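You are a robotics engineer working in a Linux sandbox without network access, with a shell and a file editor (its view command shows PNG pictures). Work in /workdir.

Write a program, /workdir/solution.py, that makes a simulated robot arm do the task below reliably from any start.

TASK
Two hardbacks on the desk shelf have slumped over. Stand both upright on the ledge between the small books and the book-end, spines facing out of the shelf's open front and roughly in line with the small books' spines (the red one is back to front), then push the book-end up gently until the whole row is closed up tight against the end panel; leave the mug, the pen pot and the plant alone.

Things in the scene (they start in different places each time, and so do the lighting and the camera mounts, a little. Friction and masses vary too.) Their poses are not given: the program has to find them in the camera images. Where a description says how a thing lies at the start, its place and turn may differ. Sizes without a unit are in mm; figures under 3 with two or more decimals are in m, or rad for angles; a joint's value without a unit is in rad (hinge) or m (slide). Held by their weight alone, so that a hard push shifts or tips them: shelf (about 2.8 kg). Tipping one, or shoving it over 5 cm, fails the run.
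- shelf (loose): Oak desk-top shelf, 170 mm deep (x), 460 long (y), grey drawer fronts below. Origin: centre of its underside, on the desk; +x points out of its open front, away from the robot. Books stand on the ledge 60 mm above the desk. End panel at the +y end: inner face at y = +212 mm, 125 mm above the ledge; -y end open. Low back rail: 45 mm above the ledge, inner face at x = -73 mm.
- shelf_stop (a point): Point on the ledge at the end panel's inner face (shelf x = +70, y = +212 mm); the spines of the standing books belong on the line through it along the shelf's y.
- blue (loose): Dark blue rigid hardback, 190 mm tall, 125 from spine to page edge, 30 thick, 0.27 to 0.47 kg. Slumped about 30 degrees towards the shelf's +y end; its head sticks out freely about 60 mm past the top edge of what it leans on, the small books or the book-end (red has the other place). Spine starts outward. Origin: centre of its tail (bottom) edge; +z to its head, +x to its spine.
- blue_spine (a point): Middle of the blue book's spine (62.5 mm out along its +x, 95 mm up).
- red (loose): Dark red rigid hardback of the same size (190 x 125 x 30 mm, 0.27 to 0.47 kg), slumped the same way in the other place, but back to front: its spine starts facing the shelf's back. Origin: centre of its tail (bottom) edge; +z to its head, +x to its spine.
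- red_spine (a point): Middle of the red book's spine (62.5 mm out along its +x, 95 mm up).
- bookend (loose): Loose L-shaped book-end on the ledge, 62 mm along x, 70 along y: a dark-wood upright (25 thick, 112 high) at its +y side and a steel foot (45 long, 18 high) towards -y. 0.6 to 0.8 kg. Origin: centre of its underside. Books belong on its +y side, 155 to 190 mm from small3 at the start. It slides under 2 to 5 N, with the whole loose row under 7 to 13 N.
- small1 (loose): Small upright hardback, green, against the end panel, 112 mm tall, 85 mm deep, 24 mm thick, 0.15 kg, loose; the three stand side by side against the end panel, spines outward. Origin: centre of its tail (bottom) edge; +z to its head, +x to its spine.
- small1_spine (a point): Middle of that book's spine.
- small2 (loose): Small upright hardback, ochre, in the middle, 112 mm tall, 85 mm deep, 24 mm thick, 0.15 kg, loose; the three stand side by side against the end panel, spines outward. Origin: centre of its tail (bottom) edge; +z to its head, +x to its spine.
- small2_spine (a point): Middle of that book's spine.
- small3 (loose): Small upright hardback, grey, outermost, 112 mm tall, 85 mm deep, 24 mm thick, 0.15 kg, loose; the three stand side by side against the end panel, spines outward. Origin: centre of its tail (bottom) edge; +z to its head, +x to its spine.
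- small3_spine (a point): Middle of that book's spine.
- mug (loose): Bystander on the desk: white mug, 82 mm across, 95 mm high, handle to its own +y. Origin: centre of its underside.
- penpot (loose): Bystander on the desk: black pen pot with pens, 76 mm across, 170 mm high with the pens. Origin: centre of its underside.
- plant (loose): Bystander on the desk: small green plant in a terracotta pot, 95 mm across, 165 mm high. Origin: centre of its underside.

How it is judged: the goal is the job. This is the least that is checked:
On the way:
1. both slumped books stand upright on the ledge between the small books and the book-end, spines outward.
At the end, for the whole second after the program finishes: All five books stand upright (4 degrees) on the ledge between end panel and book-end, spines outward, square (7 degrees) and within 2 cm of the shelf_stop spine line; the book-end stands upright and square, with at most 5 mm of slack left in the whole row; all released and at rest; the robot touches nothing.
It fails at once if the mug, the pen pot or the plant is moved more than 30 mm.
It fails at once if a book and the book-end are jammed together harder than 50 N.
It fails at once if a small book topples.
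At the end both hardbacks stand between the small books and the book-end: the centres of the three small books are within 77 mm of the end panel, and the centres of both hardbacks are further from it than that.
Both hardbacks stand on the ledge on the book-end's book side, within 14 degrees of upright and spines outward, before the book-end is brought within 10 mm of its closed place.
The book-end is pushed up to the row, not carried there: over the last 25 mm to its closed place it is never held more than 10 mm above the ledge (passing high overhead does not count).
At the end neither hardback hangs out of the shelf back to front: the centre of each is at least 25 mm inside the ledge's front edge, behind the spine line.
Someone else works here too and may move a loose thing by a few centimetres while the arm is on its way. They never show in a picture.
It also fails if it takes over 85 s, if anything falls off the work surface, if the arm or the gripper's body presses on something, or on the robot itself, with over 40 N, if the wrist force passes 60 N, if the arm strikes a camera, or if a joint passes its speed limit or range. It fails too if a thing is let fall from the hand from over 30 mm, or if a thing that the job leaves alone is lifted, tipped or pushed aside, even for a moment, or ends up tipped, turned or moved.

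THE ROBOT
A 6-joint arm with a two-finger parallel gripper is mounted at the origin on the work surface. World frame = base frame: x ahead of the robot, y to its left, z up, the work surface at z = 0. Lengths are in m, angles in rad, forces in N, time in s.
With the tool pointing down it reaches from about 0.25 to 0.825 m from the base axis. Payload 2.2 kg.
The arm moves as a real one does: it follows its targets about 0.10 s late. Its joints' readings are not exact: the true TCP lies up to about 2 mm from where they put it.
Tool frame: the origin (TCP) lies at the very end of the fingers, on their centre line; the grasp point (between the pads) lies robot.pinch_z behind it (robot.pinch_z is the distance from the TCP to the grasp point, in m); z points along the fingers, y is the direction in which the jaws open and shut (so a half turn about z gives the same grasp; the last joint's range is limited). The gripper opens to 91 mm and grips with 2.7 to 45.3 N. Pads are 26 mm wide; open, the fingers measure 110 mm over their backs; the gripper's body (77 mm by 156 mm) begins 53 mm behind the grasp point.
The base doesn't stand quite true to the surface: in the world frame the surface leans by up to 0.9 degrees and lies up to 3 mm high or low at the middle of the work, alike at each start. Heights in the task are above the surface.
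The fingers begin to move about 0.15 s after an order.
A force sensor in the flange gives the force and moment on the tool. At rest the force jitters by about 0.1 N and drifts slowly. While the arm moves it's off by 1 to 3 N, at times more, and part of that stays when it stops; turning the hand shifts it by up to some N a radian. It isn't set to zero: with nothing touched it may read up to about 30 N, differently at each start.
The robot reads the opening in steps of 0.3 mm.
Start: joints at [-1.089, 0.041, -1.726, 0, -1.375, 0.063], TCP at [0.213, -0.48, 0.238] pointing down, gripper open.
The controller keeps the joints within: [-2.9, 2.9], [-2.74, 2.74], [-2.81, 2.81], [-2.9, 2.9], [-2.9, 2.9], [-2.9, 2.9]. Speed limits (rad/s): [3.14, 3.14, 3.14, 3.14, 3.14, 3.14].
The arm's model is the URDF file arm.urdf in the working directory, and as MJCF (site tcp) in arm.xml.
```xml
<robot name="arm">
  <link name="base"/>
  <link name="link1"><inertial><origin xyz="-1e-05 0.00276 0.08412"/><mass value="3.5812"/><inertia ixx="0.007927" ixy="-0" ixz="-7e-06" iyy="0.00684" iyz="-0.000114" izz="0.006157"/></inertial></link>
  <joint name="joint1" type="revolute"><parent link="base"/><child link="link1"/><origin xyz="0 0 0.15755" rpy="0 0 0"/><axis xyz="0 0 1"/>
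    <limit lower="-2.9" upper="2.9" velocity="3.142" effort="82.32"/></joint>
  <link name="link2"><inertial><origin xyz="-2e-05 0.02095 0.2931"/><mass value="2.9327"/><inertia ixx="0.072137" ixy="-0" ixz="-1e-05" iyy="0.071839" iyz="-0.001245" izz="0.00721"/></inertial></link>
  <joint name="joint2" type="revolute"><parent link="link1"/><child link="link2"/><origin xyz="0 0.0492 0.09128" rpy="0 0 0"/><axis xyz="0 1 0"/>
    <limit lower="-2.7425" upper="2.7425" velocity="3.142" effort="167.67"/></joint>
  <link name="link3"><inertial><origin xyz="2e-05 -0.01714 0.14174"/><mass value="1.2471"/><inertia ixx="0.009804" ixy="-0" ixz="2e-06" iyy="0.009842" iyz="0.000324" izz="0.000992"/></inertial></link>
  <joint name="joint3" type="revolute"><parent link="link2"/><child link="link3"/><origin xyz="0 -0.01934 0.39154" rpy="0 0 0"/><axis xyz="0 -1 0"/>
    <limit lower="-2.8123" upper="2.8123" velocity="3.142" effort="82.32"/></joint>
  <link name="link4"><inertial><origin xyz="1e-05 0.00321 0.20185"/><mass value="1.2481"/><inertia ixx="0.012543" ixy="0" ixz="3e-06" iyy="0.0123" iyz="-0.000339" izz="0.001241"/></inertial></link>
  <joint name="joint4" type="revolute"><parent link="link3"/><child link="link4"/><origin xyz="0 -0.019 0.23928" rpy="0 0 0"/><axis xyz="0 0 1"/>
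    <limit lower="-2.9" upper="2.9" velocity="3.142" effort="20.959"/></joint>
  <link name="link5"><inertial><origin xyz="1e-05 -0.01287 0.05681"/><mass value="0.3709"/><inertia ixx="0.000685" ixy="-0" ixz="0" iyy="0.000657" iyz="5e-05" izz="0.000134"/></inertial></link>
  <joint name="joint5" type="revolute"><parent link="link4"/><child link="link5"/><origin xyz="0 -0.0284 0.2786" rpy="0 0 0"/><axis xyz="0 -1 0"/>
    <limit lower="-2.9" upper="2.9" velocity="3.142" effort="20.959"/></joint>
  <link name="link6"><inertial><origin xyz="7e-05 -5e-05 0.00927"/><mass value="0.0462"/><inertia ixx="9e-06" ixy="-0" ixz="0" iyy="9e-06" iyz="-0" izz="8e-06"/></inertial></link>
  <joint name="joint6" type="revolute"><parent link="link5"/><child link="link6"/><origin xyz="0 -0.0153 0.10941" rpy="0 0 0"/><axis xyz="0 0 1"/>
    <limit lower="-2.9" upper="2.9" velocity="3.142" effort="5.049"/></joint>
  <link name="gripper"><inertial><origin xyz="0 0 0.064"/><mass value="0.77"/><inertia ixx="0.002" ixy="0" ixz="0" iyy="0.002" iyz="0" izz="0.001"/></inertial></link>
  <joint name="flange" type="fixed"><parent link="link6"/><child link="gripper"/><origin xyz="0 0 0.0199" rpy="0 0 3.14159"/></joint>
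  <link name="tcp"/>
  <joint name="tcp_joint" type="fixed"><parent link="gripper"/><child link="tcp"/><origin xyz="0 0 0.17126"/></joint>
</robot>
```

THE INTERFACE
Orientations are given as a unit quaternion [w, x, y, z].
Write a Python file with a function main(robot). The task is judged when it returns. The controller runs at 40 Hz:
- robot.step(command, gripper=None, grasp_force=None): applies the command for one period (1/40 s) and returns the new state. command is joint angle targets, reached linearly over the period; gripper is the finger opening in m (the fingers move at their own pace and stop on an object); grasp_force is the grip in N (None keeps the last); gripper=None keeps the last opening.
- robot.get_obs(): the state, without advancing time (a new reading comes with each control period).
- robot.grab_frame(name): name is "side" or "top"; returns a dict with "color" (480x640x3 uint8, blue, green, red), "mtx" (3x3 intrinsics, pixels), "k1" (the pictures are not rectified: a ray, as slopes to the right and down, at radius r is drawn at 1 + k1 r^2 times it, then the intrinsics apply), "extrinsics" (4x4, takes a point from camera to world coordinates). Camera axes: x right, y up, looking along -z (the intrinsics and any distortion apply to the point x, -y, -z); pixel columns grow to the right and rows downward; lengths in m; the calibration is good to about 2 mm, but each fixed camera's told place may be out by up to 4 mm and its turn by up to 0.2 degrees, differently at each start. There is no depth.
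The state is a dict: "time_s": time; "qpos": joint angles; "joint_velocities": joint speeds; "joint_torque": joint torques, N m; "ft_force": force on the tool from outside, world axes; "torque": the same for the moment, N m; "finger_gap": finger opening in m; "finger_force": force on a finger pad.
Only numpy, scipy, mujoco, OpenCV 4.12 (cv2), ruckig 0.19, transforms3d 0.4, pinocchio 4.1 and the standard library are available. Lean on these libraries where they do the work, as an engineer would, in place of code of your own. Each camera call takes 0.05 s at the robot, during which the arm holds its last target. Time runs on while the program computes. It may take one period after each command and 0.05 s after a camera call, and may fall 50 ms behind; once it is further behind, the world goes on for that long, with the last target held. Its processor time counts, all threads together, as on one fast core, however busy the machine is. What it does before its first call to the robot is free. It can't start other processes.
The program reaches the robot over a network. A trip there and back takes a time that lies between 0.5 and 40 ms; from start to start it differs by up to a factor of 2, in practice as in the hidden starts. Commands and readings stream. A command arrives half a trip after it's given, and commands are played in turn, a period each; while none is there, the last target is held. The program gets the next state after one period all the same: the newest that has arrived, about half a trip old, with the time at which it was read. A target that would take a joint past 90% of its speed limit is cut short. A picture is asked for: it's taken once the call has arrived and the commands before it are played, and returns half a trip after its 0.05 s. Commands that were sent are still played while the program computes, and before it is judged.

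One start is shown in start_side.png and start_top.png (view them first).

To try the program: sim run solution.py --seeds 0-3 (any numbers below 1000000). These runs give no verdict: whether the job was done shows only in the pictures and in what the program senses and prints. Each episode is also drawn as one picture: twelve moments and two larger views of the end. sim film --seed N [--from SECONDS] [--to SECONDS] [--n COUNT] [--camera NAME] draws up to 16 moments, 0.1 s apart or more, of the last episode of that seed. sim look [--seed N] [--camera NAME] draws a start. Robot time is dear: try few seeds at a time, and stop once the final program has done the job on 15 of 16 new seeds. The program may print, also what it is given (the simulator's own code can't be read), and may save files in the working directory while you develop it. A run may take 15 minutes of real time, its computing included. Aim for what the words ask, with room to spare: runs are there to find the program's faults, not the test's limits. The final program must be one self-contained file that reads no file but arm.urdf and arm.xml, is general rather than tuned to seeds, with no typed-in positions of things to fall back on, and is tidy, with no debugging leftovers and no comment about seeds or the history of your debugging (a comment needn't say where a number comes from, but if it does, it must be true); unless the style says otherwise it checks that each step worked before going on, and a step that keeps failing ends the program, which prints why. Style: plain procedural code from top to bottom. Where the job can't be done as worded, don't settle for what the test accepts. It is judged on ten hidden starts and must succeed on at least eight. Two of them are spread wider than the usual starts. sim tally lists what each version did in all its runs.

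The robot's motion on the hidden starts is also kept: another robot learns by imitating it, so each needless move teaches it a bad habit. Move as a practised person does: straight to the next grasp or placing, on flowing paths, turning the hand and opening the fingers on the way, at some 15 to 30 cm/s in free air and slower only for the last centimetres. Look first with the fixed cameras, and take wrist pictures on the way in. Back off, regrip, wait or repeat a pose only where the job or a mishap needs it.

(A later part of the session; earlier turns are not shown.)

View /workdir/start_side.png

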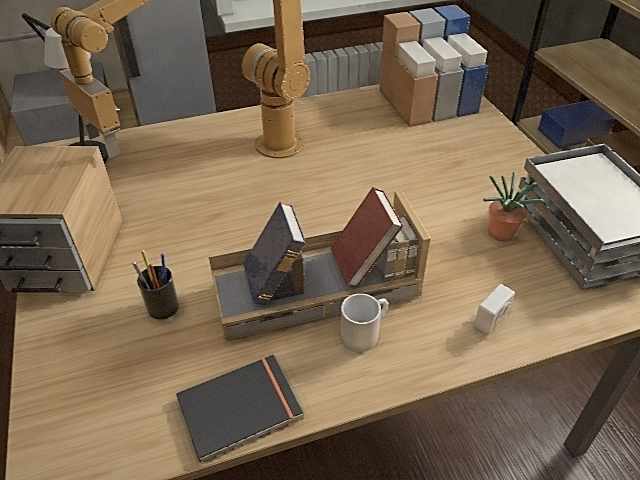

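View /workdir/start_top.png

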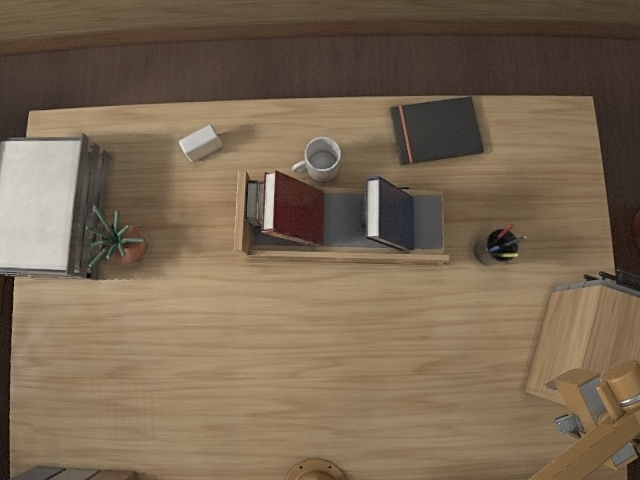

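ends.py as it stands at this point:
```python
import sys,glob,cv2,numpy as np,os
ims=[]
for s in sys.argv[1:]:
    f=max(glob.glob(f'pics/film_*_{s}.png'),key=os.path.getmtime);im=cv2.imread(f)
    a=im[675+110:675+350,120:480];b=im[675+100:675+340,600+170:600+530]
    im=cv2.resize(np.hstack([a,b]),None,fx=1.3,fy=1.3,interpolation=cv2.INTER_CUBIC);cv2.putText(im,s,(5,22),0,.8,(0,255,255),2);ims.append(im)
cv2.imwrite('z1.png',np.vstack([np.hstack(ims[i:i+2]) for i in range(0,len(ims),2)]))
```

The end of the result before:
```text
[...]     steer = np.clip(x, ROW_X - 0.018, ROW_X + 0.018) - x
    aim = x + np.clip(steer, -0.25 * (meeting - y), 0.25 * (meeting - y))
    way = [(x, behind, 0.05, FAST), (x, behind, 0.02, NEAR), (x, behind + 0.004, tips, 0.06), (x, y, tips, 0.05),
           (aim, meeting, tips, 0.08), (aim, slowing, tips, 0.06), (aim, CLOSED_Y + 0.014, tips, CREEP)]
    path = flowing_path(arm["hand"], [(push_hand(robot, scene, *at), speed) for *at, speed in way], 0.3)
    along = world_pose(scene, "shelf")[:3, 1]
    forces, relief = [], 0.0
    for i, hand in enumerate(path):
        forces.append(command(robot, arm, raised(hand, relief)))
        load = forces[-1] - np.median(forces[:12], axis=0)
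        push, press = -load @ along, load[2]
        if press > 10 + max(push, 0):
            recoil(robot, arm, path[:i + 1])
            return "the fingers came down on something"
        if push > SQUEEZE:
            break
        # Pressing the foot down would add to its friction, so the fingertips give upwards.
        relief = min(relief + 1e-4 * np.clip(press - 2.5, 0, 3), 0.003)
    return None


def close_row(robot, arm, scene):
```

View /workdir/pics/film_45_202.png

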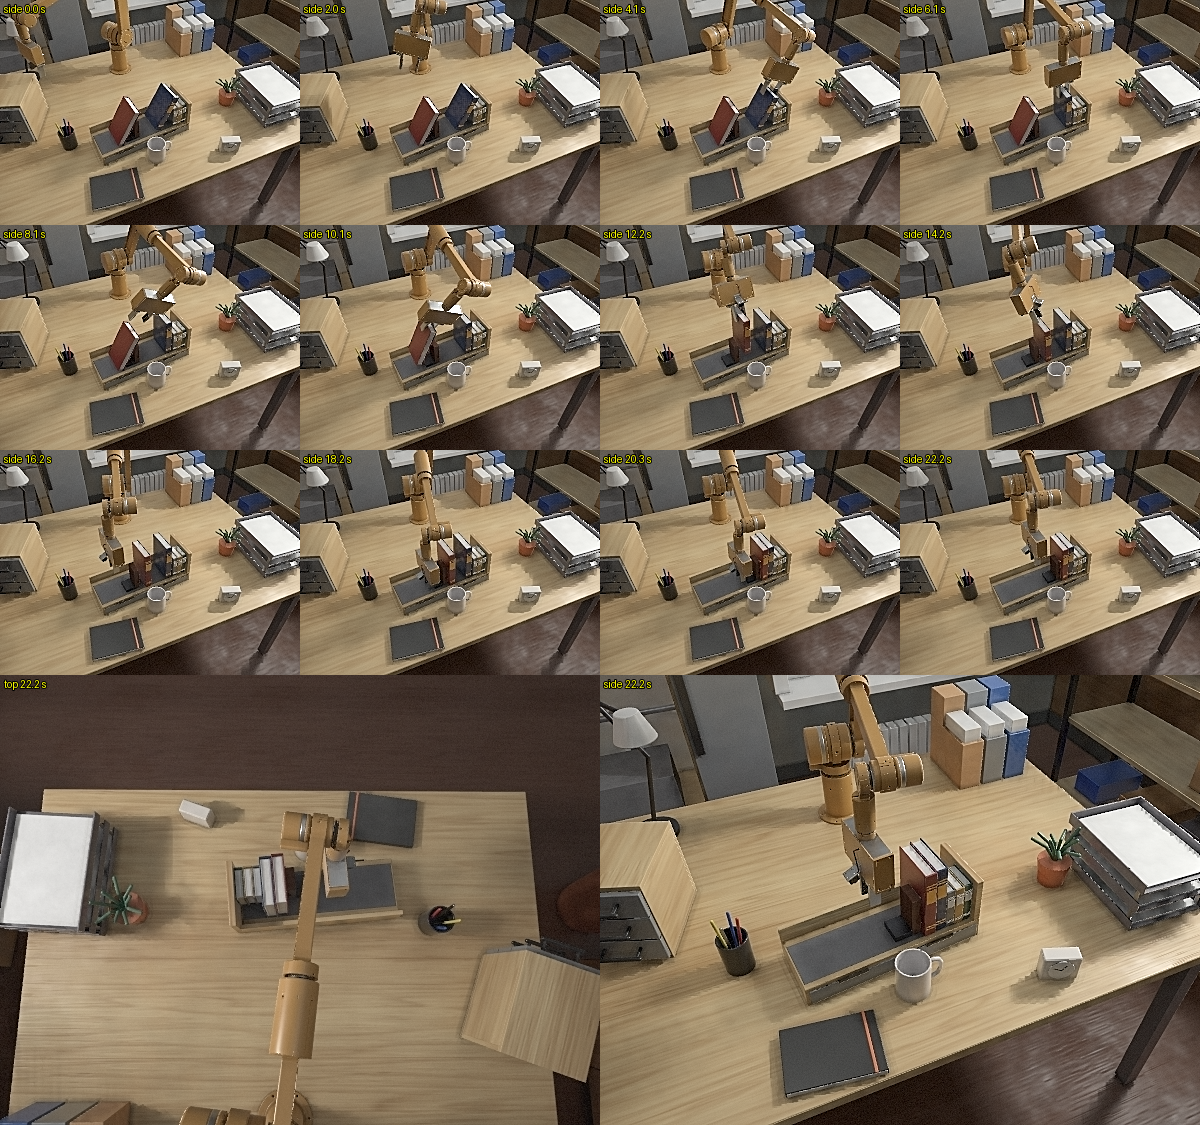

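```bash
cd /workdir; sim run solution.py --seeds 204-209 | grep -v drawn; python3 ends.py 204 205 206 207 208 209
```

View /workdir/z1.png

```text
seed 204: ran (21.26 s, 0.49 s of it while the program computed)
  peaks (forces smoothed over 0.04 s; joint_speed as a share of its limit): {'wrist_N': 19.94, 'joint_speed': 0.8}
  printed:
    Done. As the cameras see it: 0.4 mm of slack, spines within 3 mm of the line and 0.3 degrees of square.
seed 205: ran (20.67 s, 0.31 s of it while the program computed)
  peaks (forces smoothed over 0.04 s; joint_speed as a share of its limit): {'wrist_N': 18.83, 'joint_speed': 0.81}
  printed:
    Done. As the cameras see it: 1.6 mm of slack, spines within 2 mm of the line and 0.2 degrees of square.
seed 206: ran (21.1 s, 0.16 s of it while the program computed)
  peaks (forces smoothed over 0.04 s; joint_speed as a share of its limit): {'wrist_N': 19.0, 'joint_speed': 0.75}
  printed:
    Done. As the cameras see it: 0.7 mm of slack, spines within 1 mm of the line and 0.1 degrees of square.
seed 207: ran (21.99 s, 0.61 s of it while the program computed)
  peaks (forces smoothed over 0.04 s; joint_speed as a share of its limit): {'wrist_N': 19.3, 'joint_speed': 0.81}
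  printed:
    Done. As the cameras see it: 0.0 mm of slack, spines within 7 mm of the line and 0.1 degrees of square.
seed 208: ran (21.6 s, 0.17 s of it while the program computed)
  peaks (forces smoothed over 0.04 s; joint_speed as a share of its limit): {'wrist_N': 20.44, 'joint_speed': 0.68}
  printed:
    Done. As the cameras see it: 0.3 mm of slack, spines within 5 mm of the line and 0.5 degrees of square.
seed 209: ran (21.27 s, 0.56 s of it while the program computed)
  peaks (forces smoothed over 0.04 s; joint_speed as a share of its limit): {'wrist_N': 20.83, 'joint_speed': 0.79}
  printed:
    Done. As the cameras see it: 0.0 mm of slack, spines within 1 mm of the line and 0.5 degrees of square.
6 run
```

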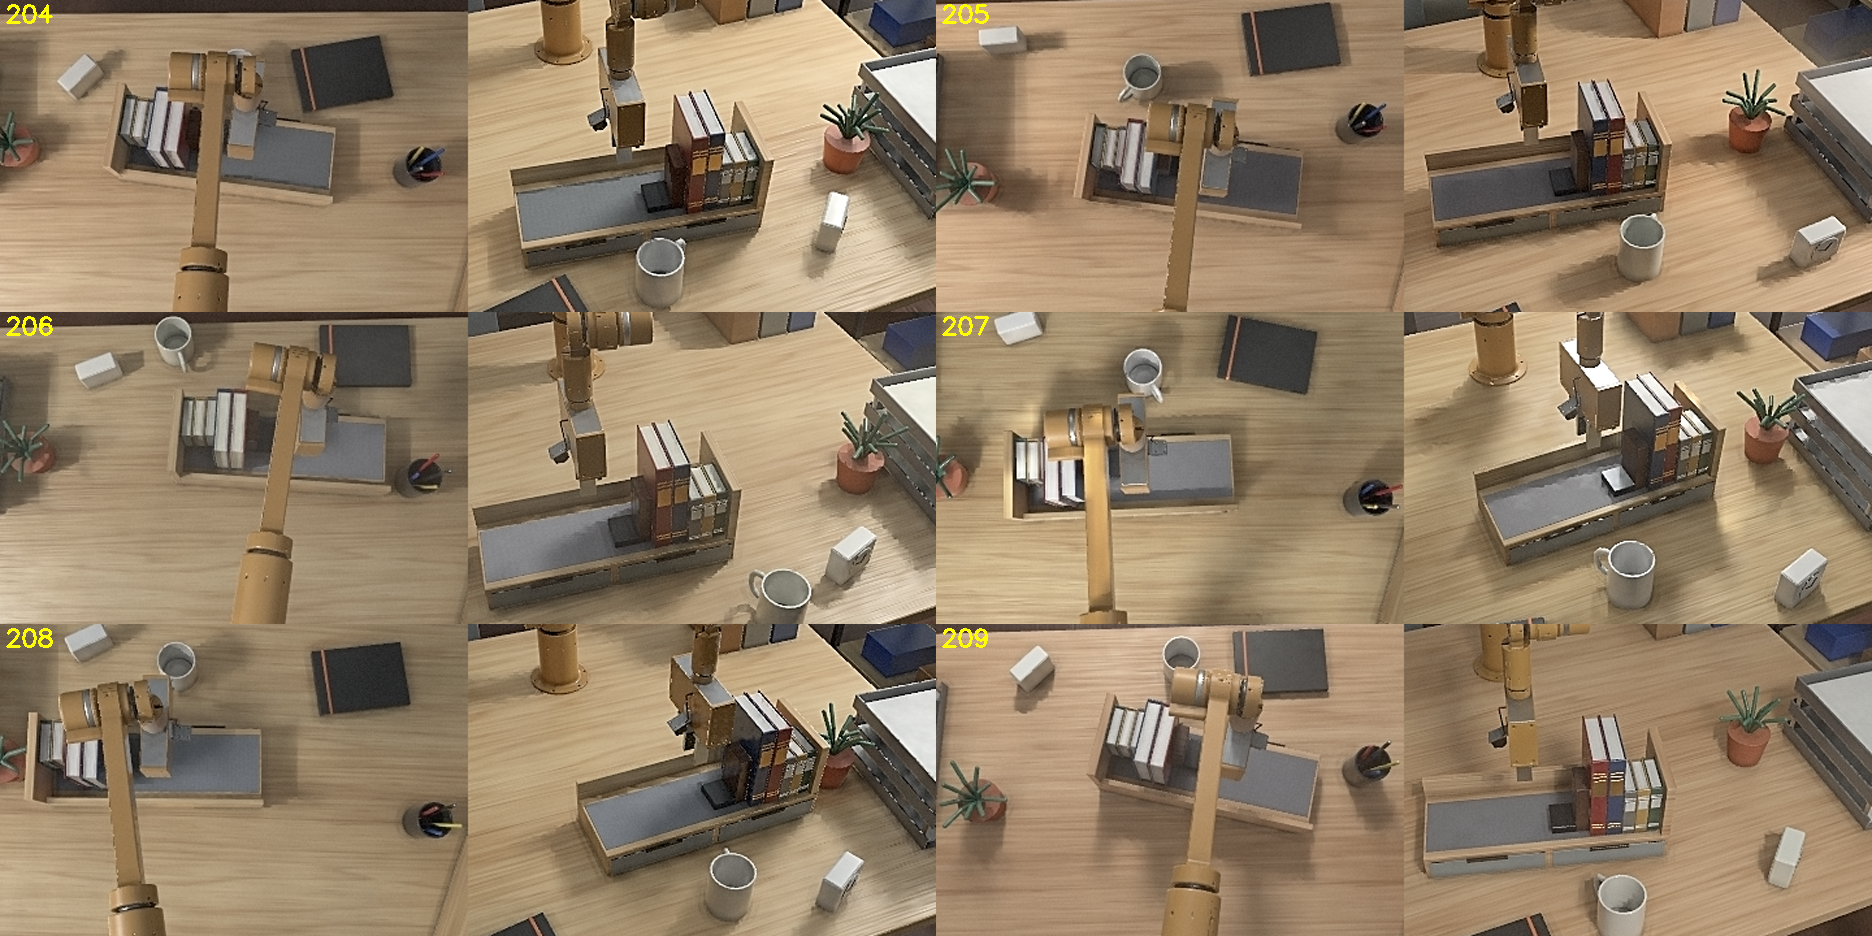

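```bash
cd /workdir; sim run solution.py --seeds 210-215 | grep -v drawn; python3 ends.py 210 211 212 213 214 215
```

View /workdir/z1.png

```text
seed 210: ran (21.06 s, 0.1 s of it while the program computed)
  peaks (forces smoothed over 0.04 s; joint_speed as a share of its limit): {'wrist_N': 20.13, 'joint_speed': 0.65}
  printed:
    Done. As the cameras see it: 0.0 mm of slack, spines within 4 mm of the line and 0.4 degrees of square.
seed 211: ran (21.67 s, 0.28 s of it while the program computed)
  peaks (forces smoothed over 0.04 s; joint_speed as a share of its limit): {'wrist_N': 19.16, 'joint_speed': 0.77}
  printed:
    Done. As the cameras see it: 0.0 mm of slack, spines within 8 mm of the line and 0.5 degrees of square.
seed 212: ran (21.72 s, 0.25 s of it while the program computed)
  peaks (forces smoothed over 0.04 s; joint_speed as a share of its limit): {'wrist_N': 19.14, 'joint_speed': 0.79}
  printed:
    Done. As the cameras see it: 0.8 mm of slack, spines within 7 mm of the line and 0.3 degrees of square.
seed 213: ran (21.2 s, 0.14 s of it while the program computed)
  peaks (forces smoothed over 0.04 s; joint_speed as a share of its limit): {'wrist_N': 19.37, 'joint_speed': 0.82}
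  printed:
    Done. As the cameras see it: 0.4 mm of slack, spines within 7 mm of the line and 0.1 degrees of square.
seed 214: ran (21.98 s, 0.23 s of it while the program computed)
  peaks (forces smoothed over 0.04 s; joint_speed as a share of its limit): {'wrist_N': 20.0, 'joint_speed': 0.7}
  printed:
    Done. As the cameras see it: 0.0 mm of slack, spines within 2 mm of the line and 0.2 degrees of square.
seed 215: ran (21.76 s, 0.19 s of it while the program computed)
  peaks (forces smoothed over 0.04 s; joint_speed as a share of its limit): {'wrist_N': 20.83, 'joint_speed': 0.8}
  printed:
    Done. As the cameras see it: 0.0 mm of slack, spines within 4 mm of the line and 0.3 degrees of square.
6 run
```

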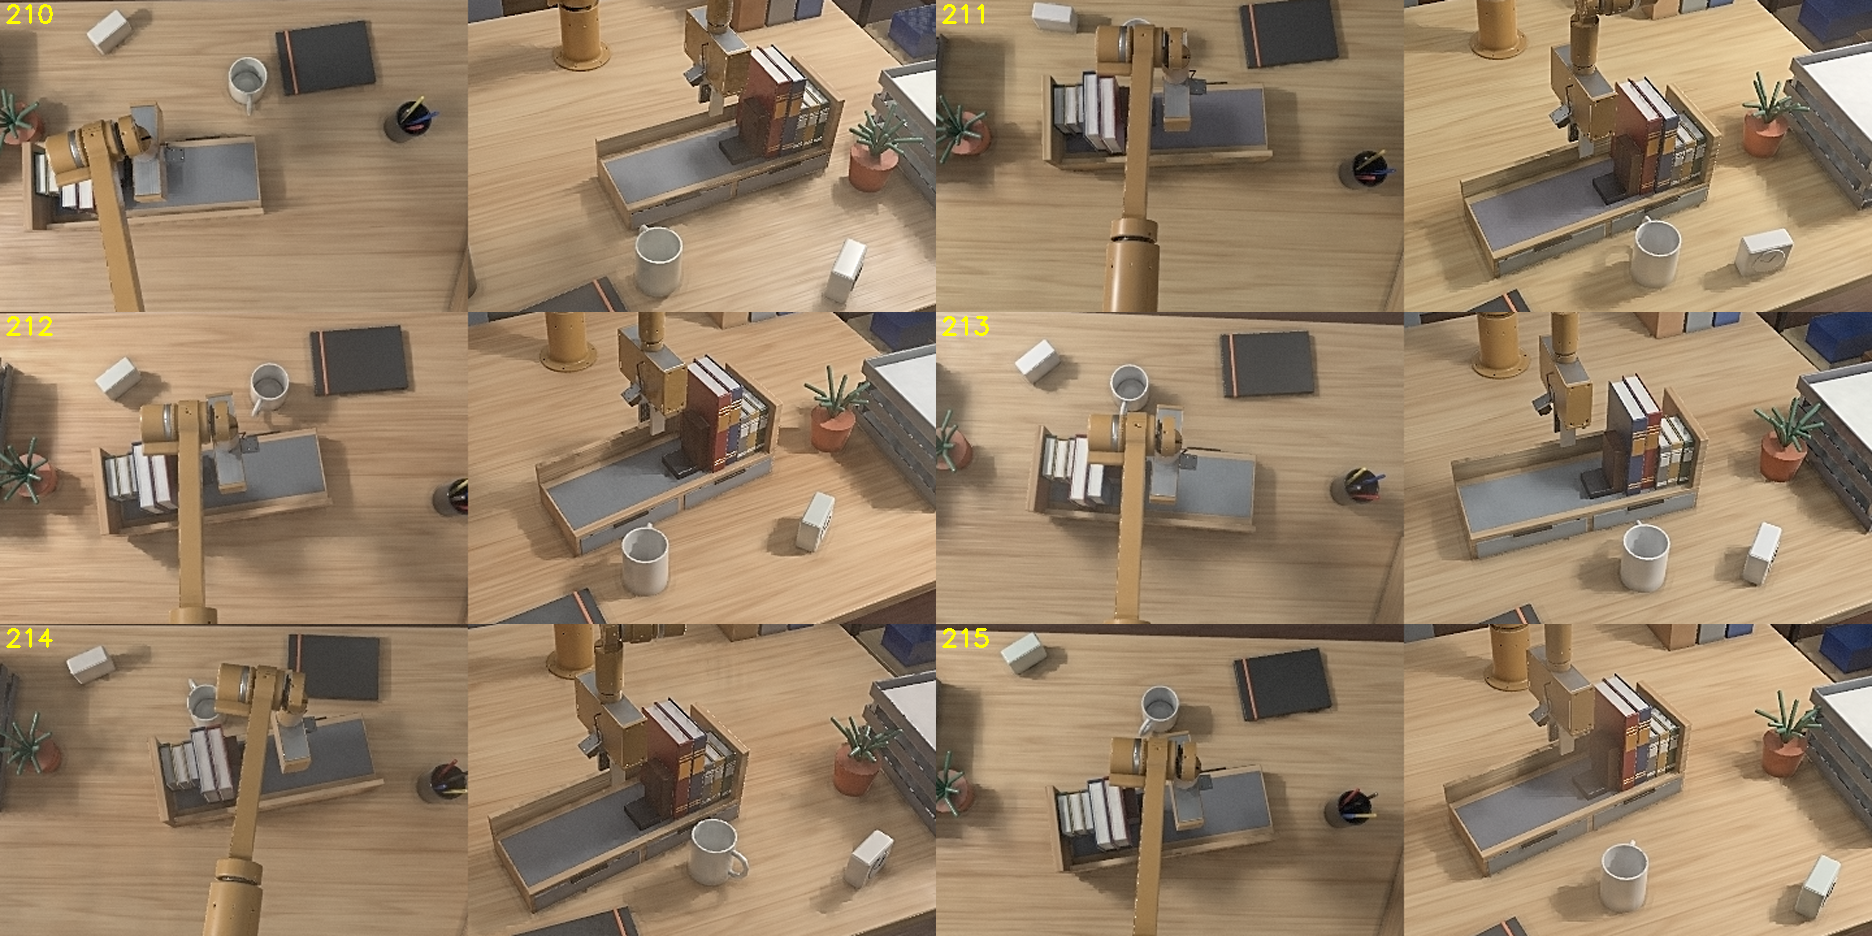

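```bash
cd /workdir; python3 - <<'E'
import glob,cv2,numpy as np
ims=[]
for s in range(200,216):
    im=cv2.imread(glob.glob(f'pics/film_*_{s}.png')[0],0);a,b=im[0:225,0:300],im[450:675,900:1200]
    o=cv2.resize(np.dstack([a,a,b])[40:200,20:290],None,fx=1.7,fy=1.7,interpolation=cv2.INTER_CUBIC);cv2.putText(o,str(s),(5,20),0,.7,(0,255,255),2);ims.append(o)
cv2.imwrite('/tmp/moved.png',np.vstack([np.hstack(ims[i:i+4]) for i in range(0,16,4)]))
E
sim tally | tail -30; sed -n '/^def close_row/,$p' solution.py; mkdir -p dev; for f in *; do case $f in solution.py|arm.*|start_*|pics|dev) ;; *) mv $f dev/;; esac; done; ls
```

View /tmp/moved.png

```text
version 1, cap.py: 2 runs, on seeds 0-1; peak wrist force 0 N, highest fall 0 mm, largest shift of a thing to be left alone 0 mm
version 2, cap.py: 24 runs, on seeds 0-23; peak wrist force 0 N, highest fall 0 mm, largest shift of a thing to be left alone 0 mm
version 3, dev.py: 5 runs, on seeds 0-1,3,6,14; peak wrist force 20 N, highest fall 0 mm, largest shift of a thing to be left alone 0 mm
version 4, dev.py: 3 runs, on seeds 6,10,17; peak wrist force 24 N, highest fall 0 mm, largest shift of a thing to be left alone 0 mm
version 5, dev.py: 1 runs, on seeds 7; peak wrist force 19 N, highest fall 0 mm, largest shift of a thing to be left alone 0 mm
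version 6, dev.py: 1 runs, on seeds 4; peak wrist force 19 N, highest fall 0 mm, largest shift of a thing to be left alone 0 mm
version 7, solution.py: 4 runs, on seeds 100-103; peak wrist force 20 N, highest fall 0 mm, largest shift of a thing to be left alone 0 mm
version 8, dev.py: 1 runs, on seeds 103; peak wrist force 20 N, highest fall 0 mm, largest shift of a thing to be left alone 0 mm
version 9, solution.py as it stands: 16 runs, on seeds 200-215; peak wrist force 21 N, highest fall 0 mm, largest shift of a thing to be left alone 0 mm
def close_row(robot, arm, scene):
    """Push the row closed and back away. Returns what went wrong, if anything."""
    x, y, _ = scene["book-end"]
    hover = push_hand(robot, scene, x, y - 0.02, HOVER)
    legs = [(hover, FAST)]
    if arm["rise"]:
        legs.insert(0, (partway(arm["hand"], hover, 0.6, hover[2] + BOOK_H + 0.015 - HOVER), FAST))
    if not travel(robot, arm, legs, PUSHING):
        return "the hand hit something on its way"
    views = take_views(robot)
    update(scene, views, ("shelf", OUTER, INNER))
    update(scene, views, ("book-end",), enough=np.inf)  # it is dark, so a wrong place can look fair
    if next_step(scene) != "row":
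        return None

    trouble = push_bookend(robot, arm, scene)
    x, y, z = apply(np.linalg.inv(world_pose(scene, "shelf")), arm["hand"][:3])
    y = min(y + HALF_PAD + END_L / 2, CLOSED_Y)
    legs = [(push_hand(robot, scene, x, y - 0.012, z - LEDGE - robot.pinch_z + 0.003), 0.08),
            (push_hand(robot, scene, x, y - 0.03, HOVER), FAST)]
    for hand in flowing_path(arm["hand"], legs, 0.35):
        command(robot, arm, hand)
    if not trouble:
        scene["book-end"] = np.array([x, y, 0.0])
        for k, name in enumerate((OUTER, INNER)):
            scene[name] = np.array([scene[name][0], max(scene[name][1], y + END_L / 2 + (k + 0.5) * BOOK_T), 0, 0])
    update(scene, take_views(robot), ("shelf", OUTER, INNER, "book-end"), enough=0.55)
    return trouble or (None if row_closed(scene) else "the row is not closed up square after the push")


# ---------------------------------------------------------------- the job

def next_step(scene):
    """What is left to do: a book to stand, the row to close, or nothing."""
    for name in BOOKS:
        if not stands(scene, name):
            return name
    return None if row_closed(scene) else "row"


def main(robot):
    try:
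        arm = wake(robot)
        scene = survey(take_views(robot))
        tried, trouble = [], None
        while step := next_step(scene):
            if tried.count(step) == TRIES:
                raise Failure(f"gave up on the {step}: {trouble or 'it does not stay in place'}")
            tried.append(step)
            trouble = close_row(robot, arm, scene) if step == "row" else stand_book(robot, arm, scene, step)
            if trouble:
                print(f"Trouble with the {step}: {trouble}.")
        slack = max(CLOSED_Y - scene["book-end"][1], 0)
        off_line = max(abs(scene[name][0] - ROW_X) for name in BOOKS)
        askew = max(abs(scene[name][2]) for name in BOOKS)
        print(f"Done. As the cameras see it: {1000 * slack:.1f} mm of slack, spines within "
              f"{1000 * off_line:.0f} mm of the line and {np.degrees(askew):.1f} degrees of square.")
    except Failure as why:
        print(f"Stopped: {why}.")
arm.urdf
arm.xml
dev
pics
solution.py
start_side.png
start_top.png
```

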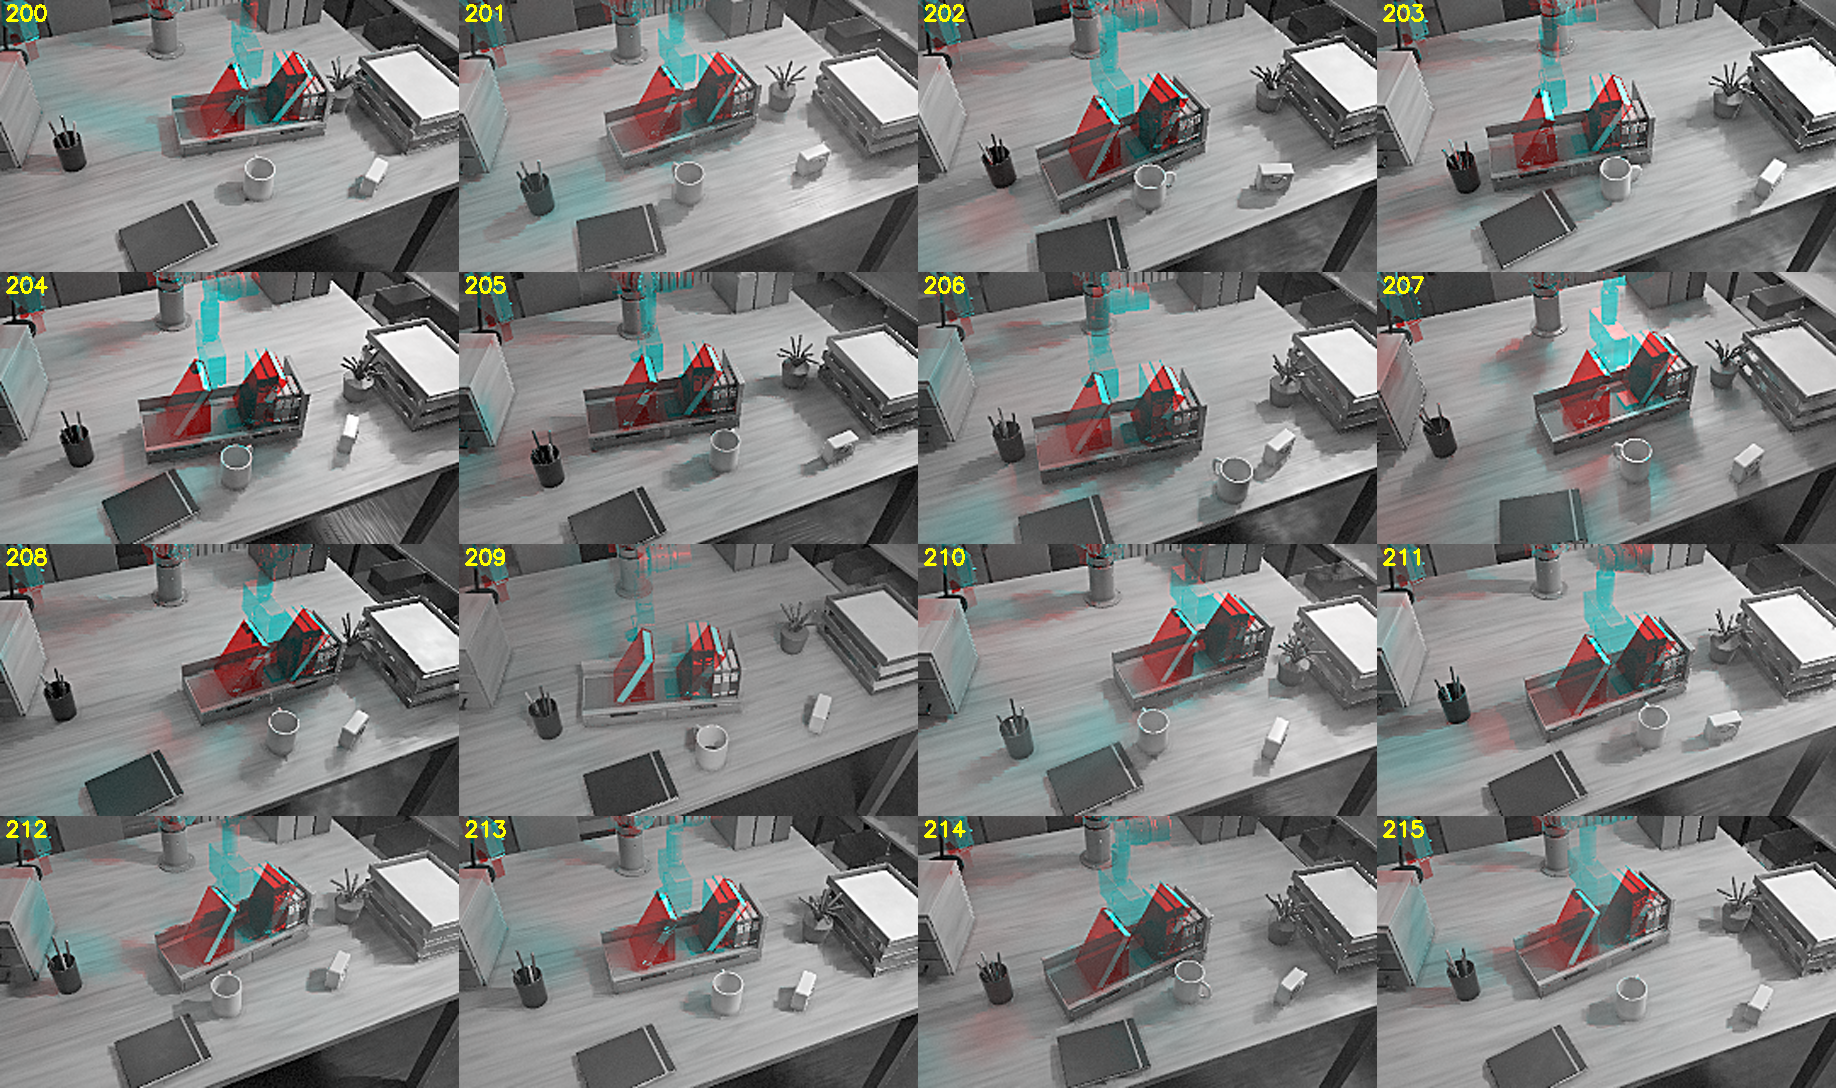

